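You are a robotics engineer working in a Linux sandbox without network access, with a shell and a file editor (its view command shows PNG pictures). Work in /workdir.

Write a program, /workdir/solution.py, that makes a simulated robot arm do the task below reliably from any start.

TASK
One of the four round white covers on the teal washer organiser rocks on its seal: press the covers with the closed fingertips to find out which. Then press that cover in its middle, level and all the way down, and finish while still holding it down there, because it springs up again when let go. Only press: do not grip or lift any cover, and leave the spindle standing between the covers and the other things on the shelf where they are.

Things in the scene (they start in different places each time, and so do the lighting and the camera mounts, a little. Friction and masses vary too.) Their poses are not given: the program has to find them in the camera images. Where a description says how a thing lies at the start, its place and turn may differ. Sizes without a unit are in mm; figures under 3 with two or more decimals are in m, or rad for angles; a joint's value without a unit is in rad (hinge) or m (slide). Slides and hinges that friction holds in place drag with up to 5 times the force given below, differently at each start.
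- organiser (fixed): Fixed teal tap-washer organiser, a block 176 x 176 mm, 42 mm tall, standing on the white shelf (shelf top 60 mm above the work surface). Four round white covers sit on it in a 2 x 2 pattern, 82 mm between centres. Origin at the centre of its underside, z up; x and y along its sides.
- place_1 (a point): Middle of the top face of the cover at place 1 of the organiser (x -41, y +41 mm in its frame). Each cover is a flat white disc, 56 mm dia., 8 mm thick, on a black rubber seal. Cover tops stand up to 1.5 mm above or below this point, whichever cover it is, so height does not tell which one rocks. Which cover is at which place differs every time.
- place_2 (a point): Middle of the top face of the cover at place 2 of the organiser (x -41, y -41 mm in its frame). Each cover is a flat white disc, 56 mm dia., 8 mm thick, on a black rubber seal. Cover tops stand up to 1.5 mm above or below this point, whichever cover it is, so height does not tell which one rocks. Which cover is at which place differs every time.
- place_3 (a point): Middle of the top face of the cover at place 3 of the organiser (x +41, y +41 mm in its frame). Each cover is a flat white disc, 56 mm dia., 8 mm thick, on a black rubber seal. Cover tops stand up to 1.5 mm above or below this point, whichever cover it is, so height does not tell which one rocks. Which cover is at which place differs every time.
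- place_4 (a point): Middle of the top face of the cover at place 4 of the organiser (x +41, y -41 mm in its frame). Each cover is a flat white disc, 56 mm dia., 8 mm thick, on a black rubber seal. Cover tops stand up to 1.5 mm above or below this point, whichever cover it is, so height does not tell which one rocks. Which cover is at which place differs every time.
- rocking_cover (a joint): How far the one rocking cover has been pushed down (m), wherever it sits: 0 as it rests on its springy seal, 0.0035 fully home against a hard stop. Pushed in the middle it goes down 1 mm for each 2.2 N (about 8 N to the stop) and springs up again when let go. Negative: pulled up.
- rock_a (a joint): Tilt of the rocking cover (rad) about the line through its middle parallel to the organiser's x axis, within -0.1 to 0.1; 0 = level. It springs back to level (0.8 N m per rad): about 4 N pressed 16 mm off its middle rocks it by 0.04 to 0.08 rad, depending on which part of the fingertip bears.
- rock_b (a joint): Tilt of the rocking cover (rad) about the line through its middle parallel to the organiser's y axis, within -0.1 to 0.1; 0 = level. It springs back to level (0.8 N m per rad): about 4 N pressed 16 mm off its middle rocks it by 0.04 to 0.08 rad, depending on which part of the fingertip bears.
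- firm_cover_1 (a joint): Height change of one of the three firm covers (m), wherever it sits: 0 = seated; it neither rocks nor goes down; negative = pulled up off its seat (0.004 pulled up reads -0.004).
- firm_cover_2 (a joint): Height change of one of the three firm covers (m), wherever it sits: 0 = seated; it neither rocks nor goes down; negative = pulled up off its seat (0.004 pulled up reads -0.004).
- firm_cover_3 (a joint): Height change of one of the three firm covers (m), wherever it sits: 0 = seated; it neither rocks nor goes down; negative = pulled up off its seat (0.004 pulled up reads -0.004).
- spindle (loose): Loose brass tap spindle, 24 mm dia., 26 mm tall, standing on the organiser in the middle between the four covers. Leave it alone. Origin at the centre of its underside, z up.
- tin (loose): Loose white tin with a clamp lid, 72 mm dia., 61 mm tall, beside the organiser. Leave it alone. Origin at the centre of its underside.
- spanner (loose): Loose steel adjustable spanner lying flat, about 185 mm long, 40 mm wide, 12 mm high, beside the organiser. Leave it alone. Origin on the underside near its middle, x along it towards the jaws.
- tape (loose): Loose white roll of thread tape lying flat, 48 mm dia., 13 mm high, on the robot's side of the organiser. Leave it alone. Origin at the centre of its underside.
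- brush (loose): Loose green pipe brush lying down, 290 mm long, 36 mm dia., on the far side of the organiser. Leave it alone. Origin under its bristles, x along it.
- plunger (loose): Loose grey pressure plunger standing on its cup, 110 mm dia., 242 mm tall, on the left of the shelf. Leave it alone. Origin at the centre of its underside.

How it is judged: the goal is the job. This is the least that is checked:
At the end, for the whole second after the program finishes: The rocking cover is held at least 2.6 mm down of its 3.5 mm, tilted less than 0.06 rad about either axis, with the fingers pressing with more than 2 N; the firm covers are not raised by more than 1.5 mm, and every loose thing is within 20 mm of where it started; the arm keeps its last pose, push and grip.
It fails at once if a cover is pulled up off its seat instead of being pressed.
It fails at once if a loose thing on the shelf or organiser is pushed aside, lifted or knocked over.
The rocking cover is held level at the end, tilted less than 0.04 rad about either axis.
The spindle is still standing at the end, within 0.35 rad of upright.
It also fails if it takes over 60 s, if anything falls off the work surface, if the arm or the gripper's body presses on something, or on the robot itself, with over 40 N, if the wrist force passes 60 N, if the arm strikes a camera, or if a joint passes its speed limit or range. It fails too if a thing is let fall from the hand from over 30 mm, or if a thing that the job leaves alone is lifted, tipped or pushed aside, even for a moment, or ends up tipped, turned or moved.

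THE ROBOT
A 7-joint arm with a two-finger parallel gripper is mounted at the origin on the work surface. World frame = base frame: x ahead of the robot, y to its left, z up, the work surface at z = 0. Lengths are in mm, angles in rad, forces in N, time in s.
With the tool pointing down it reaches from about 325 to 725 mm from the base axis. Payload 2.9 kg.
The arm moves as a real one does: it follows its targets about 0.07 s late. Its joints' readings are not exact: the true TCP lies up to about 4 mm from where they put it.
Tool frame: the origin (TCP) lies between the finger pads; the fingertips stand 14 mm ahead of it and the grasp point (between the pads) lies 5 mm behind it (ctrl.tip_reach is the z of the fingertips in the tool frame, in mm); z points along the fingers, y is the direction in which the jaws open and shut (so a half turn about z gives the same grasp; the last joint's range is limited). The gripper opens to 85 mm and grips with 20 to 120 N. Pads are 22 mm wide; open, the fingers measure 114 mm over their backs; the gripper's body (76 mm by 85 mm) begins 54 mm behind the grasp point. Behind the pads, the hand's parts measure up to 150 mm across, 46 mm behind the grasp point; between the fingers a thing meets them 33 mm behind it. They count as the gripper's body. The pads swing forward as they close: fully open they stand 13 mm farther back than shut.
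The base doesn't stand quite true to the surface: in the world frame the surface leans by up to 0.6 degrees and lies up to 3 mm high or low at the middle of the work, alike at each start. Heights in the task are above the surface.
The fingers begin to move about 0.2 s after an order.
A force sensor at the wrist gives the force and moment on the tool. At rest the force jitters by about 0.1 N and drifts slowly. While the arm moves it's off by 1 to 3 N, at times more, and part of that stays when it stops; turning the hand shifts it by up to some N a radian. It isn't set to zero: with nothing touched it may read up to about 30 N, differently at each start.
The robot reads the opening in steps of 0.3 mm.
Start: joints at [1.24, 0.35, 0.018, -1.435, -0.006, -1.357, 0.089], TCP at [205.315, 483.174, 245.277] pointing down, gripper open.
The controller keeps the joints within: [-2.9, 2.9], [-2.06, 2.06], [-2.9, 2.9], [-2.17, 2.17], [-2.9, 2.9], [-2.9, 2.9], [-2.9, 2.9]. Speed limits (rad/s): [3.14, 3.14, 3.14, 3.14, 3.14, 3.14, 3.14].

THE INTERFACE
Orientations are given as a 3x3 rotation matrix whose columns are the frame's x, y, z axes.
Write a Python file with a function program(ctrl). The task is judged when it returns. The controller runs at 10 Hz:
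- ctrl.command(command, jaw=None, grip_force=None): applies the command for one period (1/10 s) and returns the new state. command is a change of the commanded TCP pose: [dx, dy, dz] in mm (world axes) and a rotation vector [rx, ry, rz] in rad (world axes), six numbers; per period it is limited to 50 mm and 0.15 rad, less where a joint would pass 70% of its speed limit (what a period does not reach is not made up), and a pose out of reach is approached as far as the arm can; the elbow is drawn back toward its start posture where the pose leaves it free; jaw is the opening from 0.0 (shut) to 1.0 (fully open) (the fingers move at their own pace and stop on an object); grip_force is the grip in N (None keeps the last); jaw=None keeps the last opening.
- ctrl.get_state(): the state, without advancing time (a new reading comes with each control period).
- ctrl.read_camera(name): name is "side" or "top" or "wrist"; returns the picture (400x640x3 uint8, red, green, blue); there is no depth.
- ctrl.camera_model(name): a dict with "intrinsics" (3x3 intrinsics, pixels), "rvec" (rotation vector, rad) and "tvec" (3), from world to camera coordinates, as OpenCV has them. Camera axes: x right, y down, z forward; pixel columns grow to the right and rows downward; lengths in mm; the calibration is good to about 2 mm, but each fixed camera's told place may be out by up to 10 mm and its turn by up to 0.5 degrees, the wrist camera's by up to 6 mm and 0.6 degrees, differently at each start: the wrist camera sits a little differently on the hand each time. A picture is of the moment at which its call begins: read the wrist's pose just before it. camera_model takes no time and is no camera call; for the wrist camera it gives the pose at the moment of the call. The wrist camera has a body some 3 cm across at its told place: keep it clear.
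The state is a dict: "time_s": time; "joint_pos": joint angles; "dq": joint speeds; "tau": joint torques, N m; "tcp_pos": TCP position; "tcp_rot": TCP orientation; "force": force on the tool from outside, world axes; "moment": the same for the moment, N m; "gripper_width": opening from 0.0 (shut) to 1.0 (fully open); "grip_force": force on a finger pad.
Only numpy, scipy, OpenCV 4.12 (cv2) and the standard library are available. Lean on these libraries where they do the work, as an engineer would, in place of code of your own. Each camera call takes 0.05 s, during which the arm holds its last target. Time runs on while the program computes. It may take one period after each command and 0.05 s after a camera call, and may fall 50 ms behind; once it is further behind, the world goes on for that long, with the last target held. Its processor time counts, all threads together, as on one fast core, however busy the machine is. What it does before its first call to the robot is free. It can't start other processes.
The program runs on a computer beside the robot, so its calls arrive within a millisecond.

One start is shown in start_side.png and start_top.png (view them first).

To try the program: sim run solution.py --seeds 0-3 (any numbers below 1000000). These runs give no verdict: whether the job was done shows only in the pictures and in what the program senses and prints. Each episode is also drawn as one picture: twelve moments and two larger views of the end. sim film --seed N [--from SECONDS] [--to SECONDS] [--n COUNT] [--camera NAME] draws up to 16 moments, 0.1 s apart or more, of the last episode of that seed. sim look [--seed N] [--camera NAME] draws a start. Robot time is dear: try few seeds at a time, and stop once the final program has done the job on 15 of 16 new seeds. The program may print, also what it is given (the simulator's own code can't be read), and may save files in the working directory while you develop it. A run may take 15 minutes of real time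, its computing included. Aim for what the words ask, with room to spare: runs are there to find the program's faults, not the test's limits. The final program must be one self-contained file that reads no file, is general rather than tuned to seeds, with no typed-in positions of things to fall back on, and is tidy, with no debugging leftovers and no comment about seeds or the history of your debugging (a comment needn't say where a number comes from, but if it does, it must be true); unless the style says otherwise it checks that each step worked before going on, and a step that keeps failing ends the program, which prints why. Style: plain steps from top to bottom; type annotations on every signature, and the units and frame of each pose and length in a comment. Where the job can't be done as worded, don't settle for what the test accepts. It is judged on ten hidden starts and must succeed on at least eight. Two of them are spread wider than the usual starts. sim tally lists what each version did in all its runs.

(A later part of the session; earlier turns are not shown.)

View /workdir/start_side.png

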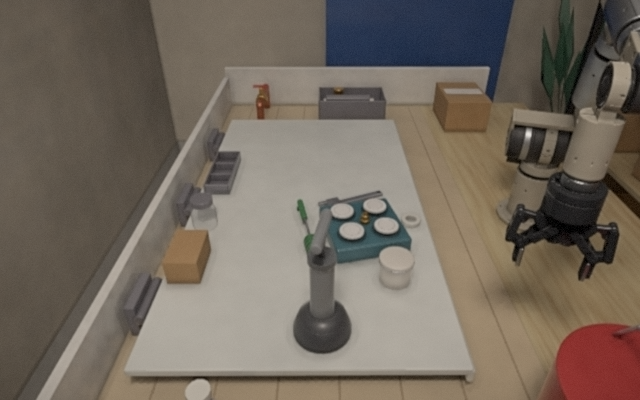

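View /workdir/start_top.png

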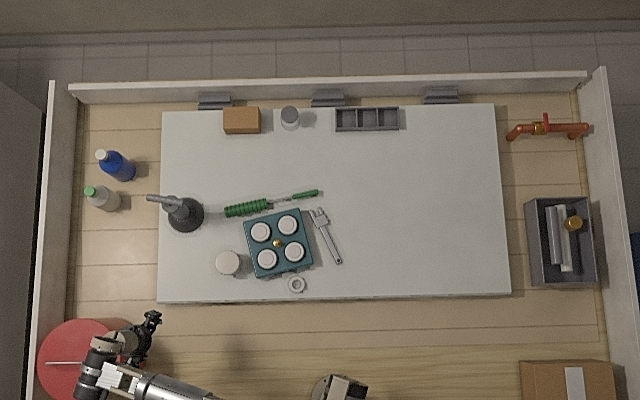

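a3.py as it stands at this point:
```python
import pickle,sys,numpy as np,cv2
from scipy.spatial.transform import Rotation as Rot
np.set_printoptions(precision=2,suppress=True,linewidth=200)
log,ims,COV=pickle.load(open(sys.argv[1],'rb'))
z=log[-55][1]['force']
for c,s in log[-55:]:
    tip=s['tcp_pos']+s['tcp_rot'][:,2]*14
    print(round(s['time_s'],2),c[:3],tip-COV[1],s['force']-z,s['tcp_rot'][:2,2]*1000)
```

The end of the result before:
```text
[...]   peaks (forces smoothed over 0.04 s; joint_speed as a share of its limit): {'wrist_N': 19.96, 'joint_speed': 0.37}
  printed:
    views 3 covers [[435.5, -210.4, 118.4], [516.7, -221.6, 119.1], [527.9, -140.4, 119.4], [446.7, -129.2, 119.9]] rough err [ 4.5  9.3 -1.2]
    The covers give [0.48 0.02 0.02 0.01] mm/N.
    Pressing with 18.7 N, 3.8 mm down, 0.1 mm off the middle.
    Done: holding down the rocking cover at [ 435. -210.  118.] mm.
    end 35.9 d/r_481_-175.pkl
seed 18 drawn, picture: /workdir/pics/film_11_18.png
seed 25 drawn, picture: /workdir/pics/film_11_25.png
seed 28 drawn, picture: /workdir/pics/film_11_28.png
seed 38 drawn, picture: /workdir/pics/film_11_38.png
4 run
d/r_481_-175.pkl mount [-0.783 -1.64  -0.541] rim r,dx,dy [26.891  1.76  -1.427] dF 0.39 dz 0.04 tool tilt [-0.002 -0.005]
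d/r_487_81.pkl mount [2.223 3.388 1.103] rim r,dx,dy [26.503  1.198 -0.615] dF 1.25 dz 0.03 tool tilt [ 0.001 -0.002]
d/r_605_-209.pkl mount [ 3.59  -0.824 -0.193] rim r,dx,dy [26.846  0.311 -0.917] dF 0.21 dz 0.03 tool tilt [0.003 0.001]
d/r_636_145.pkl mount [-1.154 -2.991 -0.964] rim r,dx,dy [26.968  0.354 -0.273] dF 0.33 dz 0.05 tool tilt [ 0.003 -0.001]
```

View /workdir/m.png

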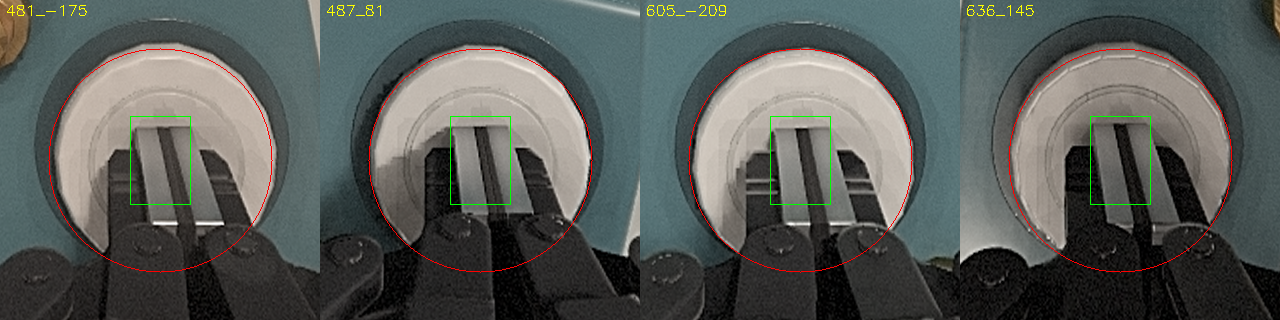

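```bash
cd /workdir; python3 a3.py d/r_487_81.pkl | tail -38
```

```text
31.5 [-0.01  0.   -0.5 ] [ 0.01 -0.02 -1.43] [-0.04 -0.06  0.07] [-0.04 -0.09]
31.6 [-0.    0.01 -0.5 ] [ 0.    0.01 -1.94] [ 0.09 -0.08  0.32] [-0.06 -0.03]
31.7 [-0.  -0.  -0.5] [ 0.02  0.03 -2.31] [-0.18 -0.01  1.13] [ 0.02 -0.08]
31.8 [-0.01 -0.01 -0.5 ] [ 0.03  0.03 -2.68] [ 0.1  -0.16  1.92] [ 0.05 -0.17]
31.9 [ 0.   -0.02 -0.5 ] [ 0.03  0.01 -3.07] [ 0.02 -0.04  2.81] [ 0.03 -0.19]
32.0 [-0.   -0.01 -0.5 ] [ 0.01  0.02 -3.52] [-0.03  0.31  3.83] [-0.03 -0.15]
32.1 [-0.01  0.02 -0.5 ] [ 0.01  0.01 -3.95] [-0.02  0.39  4.82] [-0.03 -0.18]
32.2 [-0.01  0.03 -0.5 ] [ 0.01  0.01 -4.41] [-0.12  0.37  5.71] [-0.01 -0.2 ]
32.3 [-0.01  0.03 -0.5 ] [ 0.    0.   -4.83] [-0.22  0.55  6.52] [-0.08 -0.3 ]
32.4 [-0.02  0.04 -0.5 ] [ 0.   -0.   -5.12] [-0.27  0.59  7.19] [-0.01 -0.41]
32.5 [-0.03  0.04 -0.5 ] [ 0.01  0.03 -5.48] [-0.2   0.29  7.59] [ 0.07 -0.46]
32.6 [-0.02  0.02 -0.5 ] [ 0.02 -0.   -5.63] [-0.92  0.33 10.55] [ 0.2  -0.64]
32.7 [-0.08  0.02 -0.5 ] [ 0.06  0.01 -5.68] [-1.71  0.55 12.68] [ 0.51 -0.73]
32.8 [-0.14  0.04 -0.5 ] [ 0.07  0.01 -5.76] [-2.35  0.72 15.28] [ 0.87 -0.86]
32.9 [-0.19  0.05  0.14] [ 0.06  0.01 -5.82] [-2.5   0.52 16.98] [ 1.04 -1.06]
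33.0 [-0.2   0.04  0.24] [ 0.07  0.02 -5.81] [-2.2   0.63 17.69] [ 1.11 -1.25]
33.1 [-0.18  0.05  0.28] [ 0.07  0.01 -5.81] [-1.96  0.62 18.13] [ 1.13 -1.41]
33.2 [-0.16  0.05  0.3 ] [ 0.04  0.01 -5.85] [-1.95  0.3  18.37] [ 1.03 -1.64]
33.3 [-0.16  0.02  0.3 ] [ 0.04  0.01 -5.85] [-1.79  0.45 18.65] [ 1.05 -1.81]
33.4 [-0.15  0.03  0.3 ] [ 0.03  0.   -5.86] [-1.6   0.27 18.92] [ 1.01 -1.95]
33.5 [-0.13  0.02  0.3 ] [ 0.04  0.04 -5.84] [-1.57  0.23 19.1 ] [ 1.08 -2.07]
33.6 [-0.13  0.02  0.3 ] [ 0.03  0.01 -5.88] [-1.57  0.19 19.32] [ 1.   -2.23]
33.7 [0. 0. 0.] [ 0.04  0.02 -5.88] [-1.86  0.41 19.67] [ 0.98 -2.08]
33.8 [0. 0. 0.] [ 0.05  0.03 -5.87] [-1.8   0.48 19.87] [ 0.98 -1.97]
33.9 [0. 0. 0.] [ 0.02  0.01 -5.9 ] [-1.8   0.44 20.11] [ 0.88 -1.92]
34.0 [0. 0. 0.] [ 0.05  0.02 -5.89] [-2.09  0.36 20.39] [ 0.93 -1.84]
34.15 [0. 0. 0.] [ 0.04  0.03 -5.91] [-2.09  0.13 20.46] [ 0.84 -1.77]
34.25 [0. 0. 0.] [ 0.06  0.04 -5.9 ] [-2.11  0.32 20.58] [ 0.87 -1.72]
34.35 [0. 0. 0.] [ 0.05  0.02 -5.92] [-2.32  0.29 20.71] [ 0.81 -1.68]
34.45 [0. 0. 0.] [ 0.07  0.04 -5.91] [-2.36  0.16 20.76] [ 0.84 -1.6 ]
34.55 [0. 0. 0.] [ 0.06  0.01 -5.91] [-2.82  0.34 20.9 ] [ 0.77 -1.98]
34.65 [0. 0. 0.] [ 0.06  0.05 -5.9 ] [-2.82  0.2  20.97] [ 0.78 -1.97]
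34.75 [0. 0. 0.] [ 0.07  0.04 -5.92] [-2.74  0.05 20.96] [ 0.75 -2.05]
34.85 [0. 0. 0.] [ 0.09  0.04 -5.9 ] [-2.8   0.2  21.14] [ 0.79 -1.93]
34.95 [0. 0. 0.] [ 0.06  0.02 -5.92] [-3.07  0.16 21.34] [ 0.68 -1.9 ]
35.05 [0. 0. 0.] [ 0.07  0.01 -5.93] [-3.15  0.37 21.39] [ 0.66 -1.83]
35.15 [0. 0. 0.] [ 0.08  0.02 -5.93] [-3.34  0.21 21.66] [ 0.66 -1.79]
35.25 [0. 0. 0.] [ 0.08  0.03 -5.93] [-3.41  0.3  21.71] [ 0.63 -1.75]
```

```bash
cd /workdir; cat > a6.py <<'E'
import pickle,glob,numpy as np
np.set_printoptions(precision=2,suppress=True,linewidth=220)
for f in glob.glob('d/r_*'):
    log,ims,COV=pickle.load(open(f,'rb'))
    c=np.cumsum([l[0][2] for l in log])+ims[0][2]['tcp_pos'][2]; z=np.array([l[1]['tcp_pos'][2] for l in log]); F=np.array([l[1]['force'][2] for l in log])
    print(f,ims[0][2]['tcp_pos']); print((c-z)[-56::2]); print(F[-56::2]-F[-52])
E
python3 a6.py
```

```text
d/r_636_145.pkl [201.57 485.5  244.99]
[-0.08 -0.14 -0.99 -0.54 -0.56 -0.57 -0.58 -0.62 -0.63 -0.63 -0.75 -0.98 -1.14 -1.3  -1.62 -2.46 -2.77 -2.31 -1.74 -1.19 -0.92 -0.92 -0.9  -0.93 -0.95 -0.94 -0.93 -0.95]
[-0.34 -0.08  0.    0.05  0.08 -0.04  0.01 -0.13 -0.1  -0.17  1.    2.82  4.52  6.12  7.61 11.79 15.99 17.24 17.44 17.5  17.49 17.42 17.49 17.5  17.32 17.34 17.5  17.35]
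d/r_481_-175.pkl [201.57 485.5  244.99]
[-0.14 -0.07 -0.53 -0.66 -0.57 -0.55 -0.57 -0.57 -0.56 -0.55 -0.62 -0.84 -0.97 -1.1  -1.35 -2.08 -2.35 -1.87 -1.34 -0.76 -0.45 -0.43 -0.43 -0.4  -0.44 -0.41 -0.41 -0.42]
[-0.65 -0.35  0.   -0.07 -0.13 -0.48 -0.49 -0.44 -0.3  -0.6   0.01  1.82  3.58  5.56  6.81 12.13 16.05 16.96 17.49 17.92 18.13 18.48 18.82 18.96 18.88 18.78 19.14 19.17]
d/r_605_-209.pkl [201.56 485.51 244.99]
[-0.17 -0.67 -0.89 -0.57 -0.57 -0.59 -0.62 -0.6  -0.56 -0.55 -0.87 -1.05 -1.14 -1.49 -2.01 -2.93 -3.33 -3.16 -2.98 -2.84 -2.78 -2.78 -2.78 -2.79 -2.77 -2.78 -2.77 -2.77]
[ 0.05 -0.55  0.   -0.03  0.15 -0.14 -0.6  -0.6  -0.23  0.29  1.93  3.74  5.56  6.84  8.49 12.   14.32 14.24 14.26 14.05 13.75 13.69 13.84 13.66 13.82 13.85 13.64 13.74]
d/r_487_81.pkl [201.57 485.51 244.99]
[-0.16 -0.5  -0.89 -0.75 -0.6  -0.56 -0.56 -0.55 -0.53 -0.57 -0.69 -0.93 -1.05 -1.17 -1.52 -2.32 -2.54 -2.03 -1.38 -0.79 -0.46 -0.43 -0.42 -0.42 -0.42 -0.42 -0.41 -0.4 ]
[ 0.01 -0.09  0.   -0.05 -0.15  0.24 -0.13  0.01  0.07 -0.02  1.04  2.72  4.73  6.44  7.5  12.59 16.89 18.04 18.56 19.01 19.58 20.02 20.37 20.62 20.81 20.87 21.26 21.57]
```

```bash
cd /workdir; sim run solution.py --seeds 500-507
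```

```text
seed 500: ran (34.1 s)
  peaks (forces smoothed over 0.04 s; joint_speed as a share of its limit): {'wrist_N': 15.14, 'joint_speed': 0.36}
  printed:
    The covers give [0.02 0.02 0.02 0.55] mm/N.
    Pressing with 15.3 N, 3.9 mm down, 0.1 mm off the middle.
    Done: holding down the rocking cover at [503. 232. 119.] mm.
seed 501: ran (35.9 s)
  peaks (forces smoothed over 0.04 s; joint_speed as a share of its limit): {'wrist_N': 16.21, 'joint_speed': 0.37}
  printed:
    The covers give [0.02 0.02 0.02 0.56] mm/N.
    Pressing with 15.5 N, 3.8 mm down, 0.1 mm off the middle.
    Done: holding down the rocking cover at [458. -20. 118.] mm.
seed 502: ran (34.6 s)
  peaks (forces smoothed over 0.04 s; joint_speed as a share of its limit): {'wrist_N': 16.64, 'joint_speed': 0.37}
  printed:
    The covers give [0.02 0.01 0.02 0.52] mm/N.
    Pressing with 15.7 N, 3.8 mm down, 0.1 mm off the middle.
    Done: holding down the rocking cover at [449.  47. 119.] mm.
seed 503: ran (35.8 s)
  peaks (forces smoothed over 0.04 s; joint_speed as a share of its limit): {'wrist_N': 16.31, 'joint_speed': 0.36}
  printed:
    The covers give [0.02 0.02 0.02 0.61] mm/N.
    Pressing with 16.1 N, 4.0 mm down, 0.2 mm off the middle.
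    Done: holding down the rocking cover at [516.  24. 118.] mm.
seed 504: ran (36.0 s)
  peaks (forces smoothed over 0.04 s; joint_speed as a share of its limit): {'wrist_N': 15.76, 'joint_speed': 0.37}
  printed:
    The covers give [0.02 0.02 0.02 0.66] mm/N.
    Pressing with 15.2 N, 3.9 mm down, 0.1 mm off the middle.
    Done: holding down the rocking cover at [ 436. -156.  119.] mm.
seed 505: ran (35.2 s)
  peaks (forces smoothed over 0.04 s; joint_speed as a share of its limit): {'wrist_N': 16.74, 'joint_speed': 0.36}
  printed:
    The covers give [0.59 0.02 0.02 0.02] mm/N.
    Pressing with 15.2 N, 3.8 mm down, 0.1 mm off the middle.
    Done: holding down the rocking cover at [476. 113. 119.] mm.
seed 506: ran (36.5 s)
  peaks (forces smoothed over 0.04 s; joint_speed as a share of its limit): {'wrist_N': 19.34, 'joint_speed': 0.36}
  printed:
    The covers give [0.02 0.57 0.03 0.01] mm/N.
    Pressing with 19.0 N, 3.9 mm down, 0.0 mm off the middle.
    Done: holding down the rocking cover at [583.  27. 120.] mm.
seed 507: ran (36.0 s)
  peaks (forces smoothed over 0.04 s; joint_speed as a share of its limit): {'wrist_N': 17.65, 'joint_speed': 0.36}
  printed:
    The covers give [0.02 0.59 0.02 0.02] mm/N.
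    Pressing with 17.9 N, 4.2 mm down, 0.1 mm off the middle.
    Done: holding down the rocking cover at [624. -13. 119.] mm.
seed 500 drawn, picture: /workdir/pics/film_19_500.png
seed 501 drawn, picture: /workdir/pics/film_19_501.png
seed 502 drawn, picture: /workdir/pics/film_19_502.png
seed 503 drawn, picture: /workdir/pics/film_19_503.png
seed 504 drawn, picture: /workdir/pics/film_19_504.png
seed 505 drawn, picture: /workdir/pics/film_19_505.png
seed 506 drawn, picture: /workdir/pics/film_19_506.png
seed 507 drawn, picture: /workdir/pics/film_19_507.png
8 run
```

```bash
cd /workdir; sim run solution.py --seeds 508-515; python3 - <<'E'
import cv2,glob,numpy as np
for k,r in enumerate((range(500,508),range(508,516))):
    T=[]
    for s in r:
        im=cv2.imread(glob.glob(f'pics/film_*_{s}.png')[0]); T.append(cv2.resize(im[675:],None,fx=.75,fy=.75,interpolation=cv2.INTER_AREA))
    cv2.imwrite(f'e{k}.png',np.vstack([np.hstack(T[i:i+2]) for i in range(0,8,2)]))
E
sim tally
```

View /workdir/e0.png

View /workdir/e1.png

```text
seed 508: ran (35.5 s)
  peaks (forces smoothed over 0.04 s; joint_speed as a share of its limit): {'wrist_N': 15.7, 'joint_speed': 0.37}
  printed:
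    The covers give [0.02 0.02 0.02 0.58] mm/N.
    Pressing with 15.7 N, 4.1 mm down, 0.4 mm off the middle.
    Done: holding down the rocking cover at [534. -12. 118.] mm.
seed 509: ran (35.3 s)
  peaks (forces smoothed over 0.04 s; joint_speed as a share of its limit): {'wrist_N': 18.21, 'joint_speed': 0.36}
  printed:
    The covers give [0.02 0.02 0.56 0.01] mm/N.
    Pressing with 18.1 N, 3.9 mm down, 0.3 mm off the middle.
    Done: holding down the rocking cover at [656.  13. 119.] mm.
seed 510: ran (35.7 s)
  peaks (forces smoothed over 0.04 s; joint_speed as a share of its limit): {'wrist_N': 16.42, 'joint_speed': 0.36}
  printed:
    The covers give [0.02 0.02 0.02 0.54] mm/N.
    Pressing with 16.3 N, 3.9 mm down, 0.1 mm off the middle.
    Done: holding down the rocking cover at [540.  24. 117.] mm.
seed 511: ran (35.3 s)
  peaks (forces smoothed over 0.04 s; joint_speed as a share of its limit): {'wrist_N': 15.76, 'joint_speed': 0.37}
  printed:
    The covers give [0.02 0.02 0.02 0.65] mm/N.
    Pressing with 15.1 N, 4.0 mm down, 0.1 mm off the middle.
    Done: holding down the rocking cover at [456.  32. 119.] mm.
seed 512: ran (37.1 s)
  peaks (forces smoothed over 0.04 s; joint_speed as a share of its limit): {'wrist_N': 16.18, 'joint_speed': 0.36}
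  printed:
    The covers give [0.61 0.02 0.03 0.02] mm/N.
    Pressing with 16.0 N, 4.0 mm down, 0.6 mm off the middle.
    Done: holding down the rocking cover at [579.  -2. 119.] mm.
seed 513: ran (36.0 s)
  peaks (forces smoothed over 0.04 s; joint_speed as a share of its limit): {'wrist_N': 18.76, 'joint_speed': 0.37}
  printed:
    The covers give [0.02 0.54 0.02 0.02] mm/N.
    Pressing with 18.5 N, 4.1 mm down, 0.0 mm off the middle.
    Done: holding down the rocking cover at [558.  17. 119.] mm.
seed 514: ran (35.4 s)
  peaks (forces smoothed over 0.04 s; joint_speed as a share of its limit): {'wrist_N': 16.37, 'joint_speed': 0.37}
  printed:
    The covers give [0.69 0.02 0.02 0.02] mm/N.
    Pressing with 16.5 N, 4.0 mm down, 0.2 mm off the middle.
    Done: holding down the rocking cover at [450.  26. 119.] mm.
seed 515: ran (36.8 s)
  peaks (forces smoothed over 0.04 s; joint_speed as a share of its limit): {'wrist_N': 17.56, 'joint_speed': 0.36}
  printed:
    The covers give [0.59 0.02 0.02 0.01] mm/N.
    Pressing with 17.8 N, 4.1 mm down, 0.3 mm off the middle.
    Done: holding down the rocking cover at [ 574. -139.  118.] mm.
seed 508 drawn, picture: /workdir/pics/film_27_508.png
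seed 509 drawn, picture: /workdir/pics/film_27_509.png
seed 510 drawn, picture: /workdir/pics/film_27_510.png
seed 511 drawn, picture: /workdir/pics/film_27_511.png
seed 512 drawn, picture: /workdir/pics/film_27_512.png
seed 513 drawn, picture: /workdir/pics/film_27_513.png
seed 514 drawn, picture: /workdir/pics/film_27_514.png
seed 515 drawn, picture: /workdir/pics/film_27_515.png
8 run
version 1, p0.py: 1 runs, on seeds 1; peak wrist force 0 N, highest fall 0 mm, largest shift of a thing to be left alone 0 mm
version 2, p1.py: 1 runs, on seeds 1; peak wrist force 2 N, highest fall 0 mm, largest shift of a thing to be left alone 0 mm
version 3, p2.py: 1 runs, on seeds 1; peak wrist force 17 N, highest fall 0 mm, largest shift of a thing to be left alone 0 mm
version 4, dev.py: 3 runs, on seeds 1-3; peak wrist force 17 N, highest fall 0 mm, largest shift of a thing to be left alone 0 mm
version 5, p3.py: 1 runs, on seeds 1; peak wrist force 16 N, highest fall 0 mm, largest shift of a thing to be left alone 0 mm
version 6, dev.py: 4 runs, on seeds 18,25,28,38; peak wrist force 22 N, highest fall 0 mm, largest shift of a thing to be left alone 0 mm
version 7, solution.py as it stands: 16 runs, on seeds 500-515; peak wrist force 19 N, highest fall 0 mm, largest shift of a thing to be left alone 0 mm
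```

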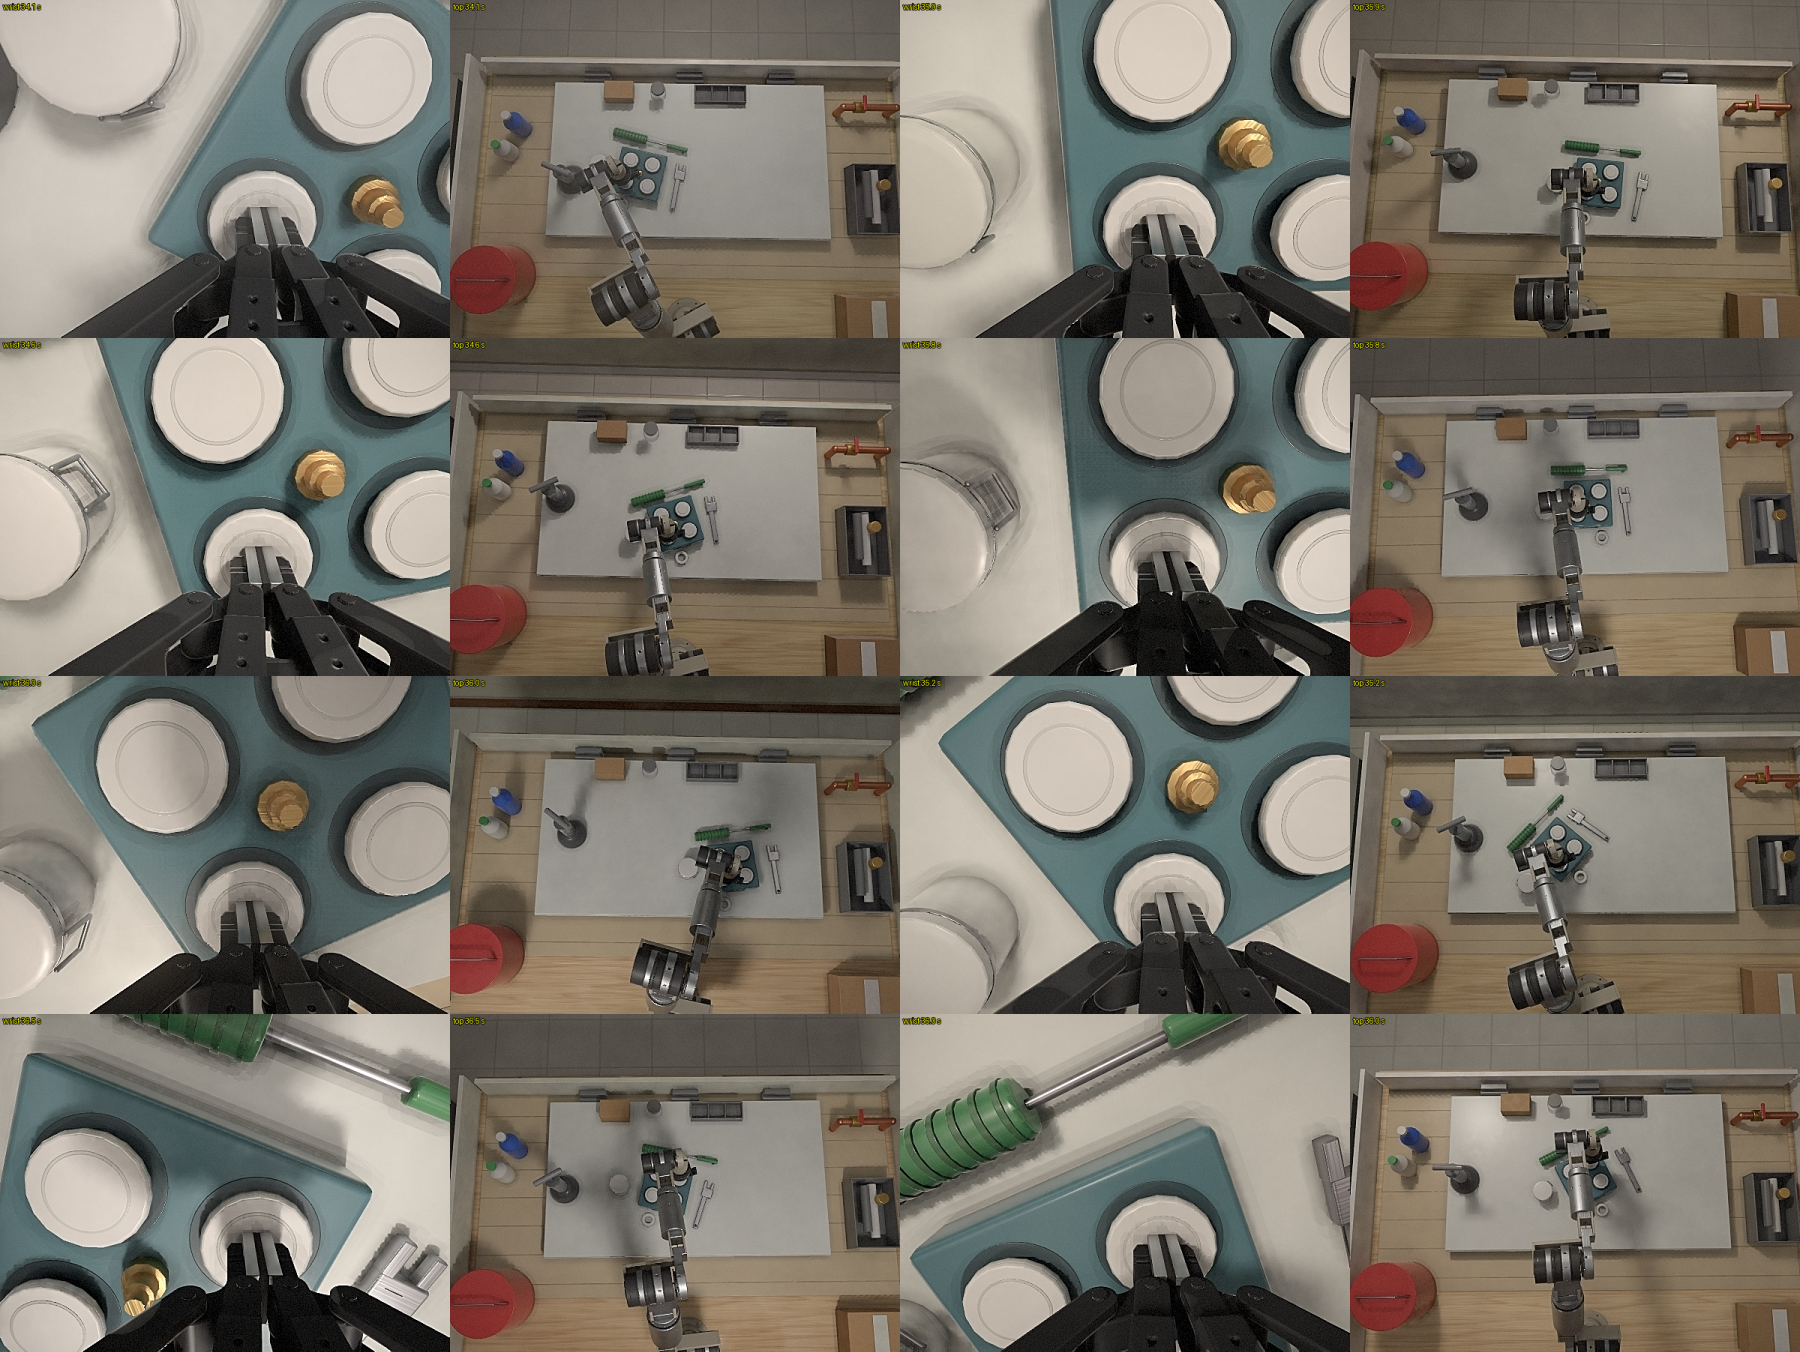

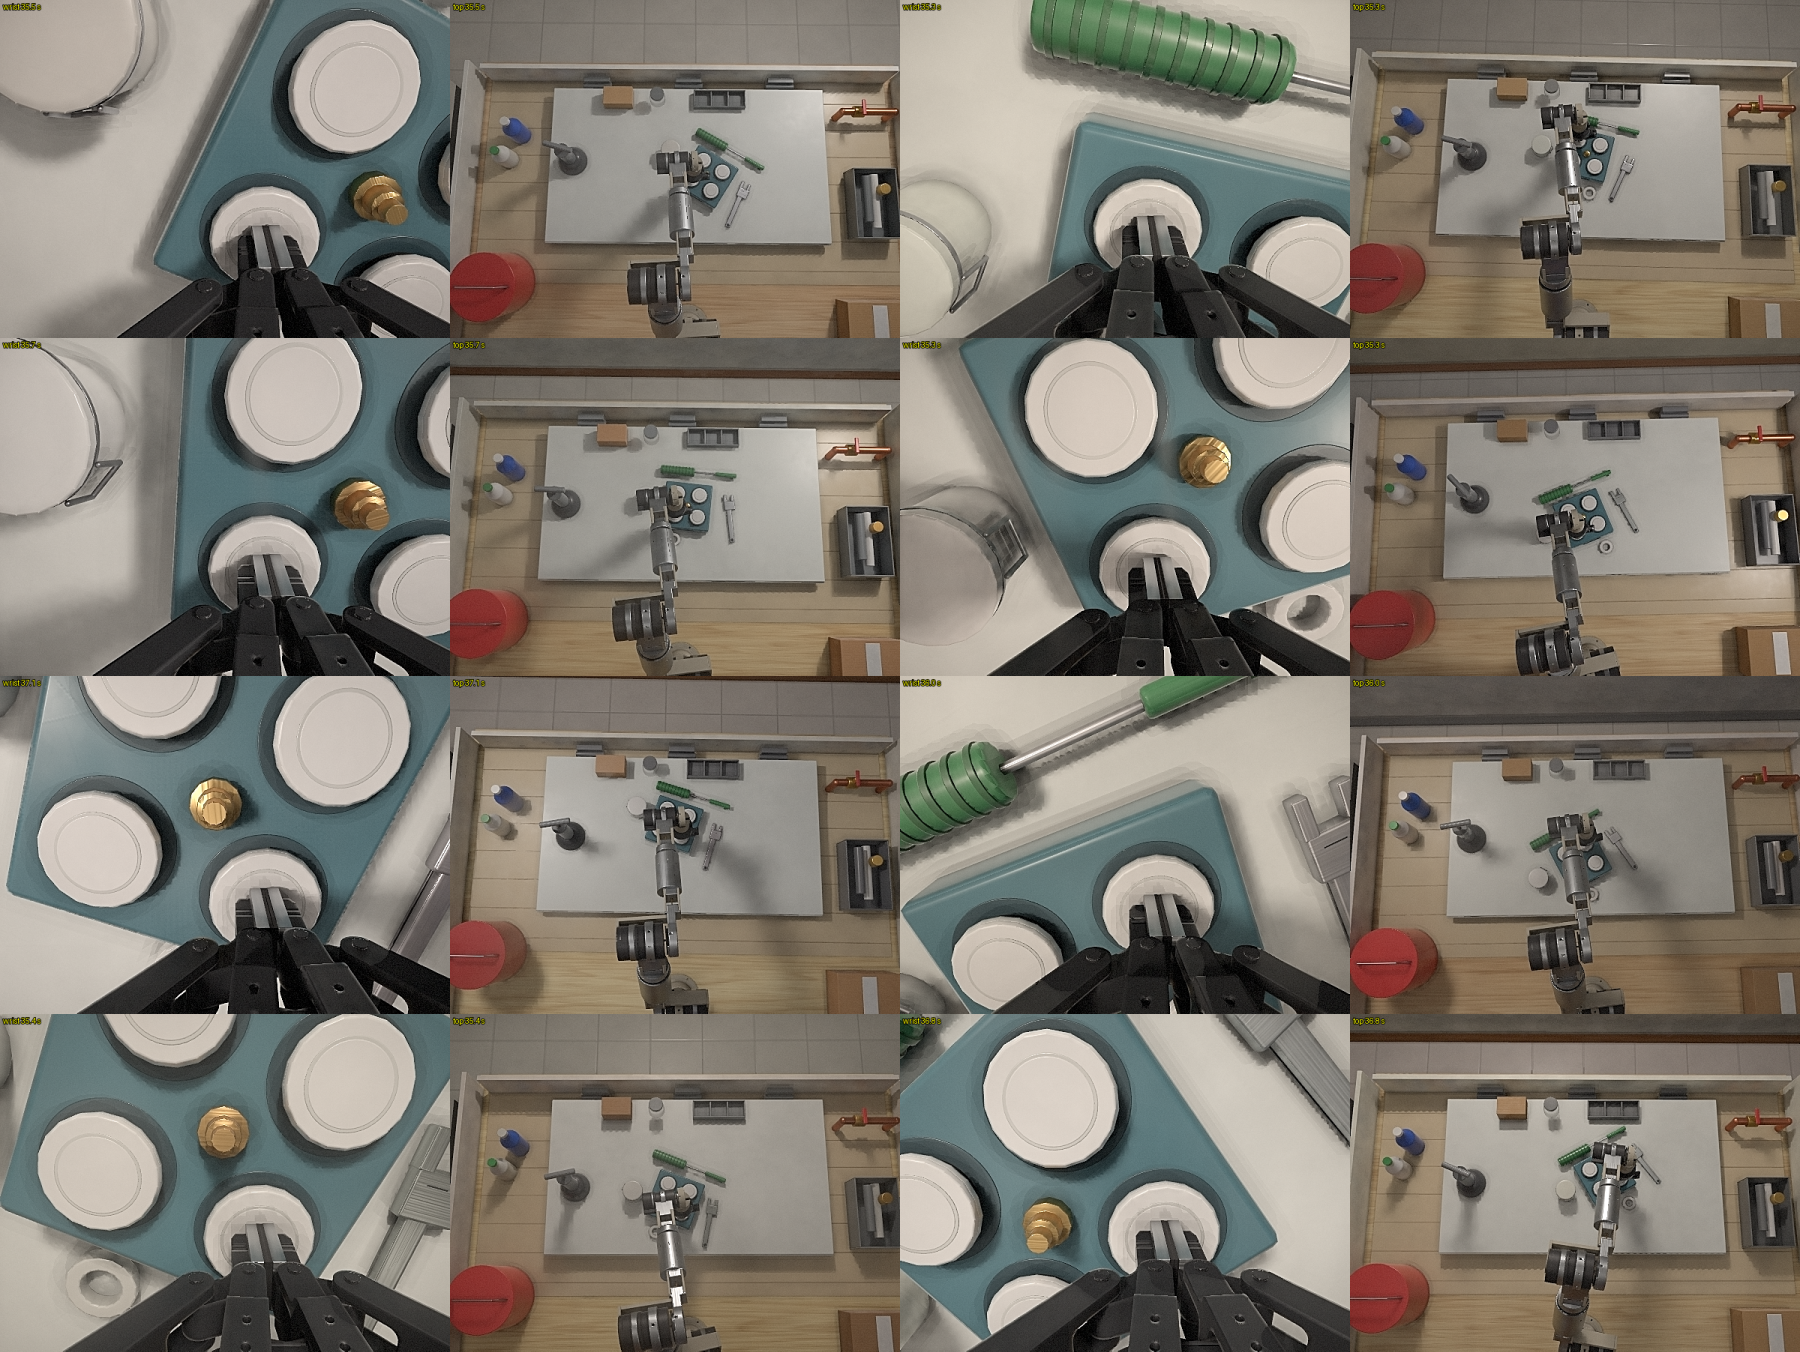

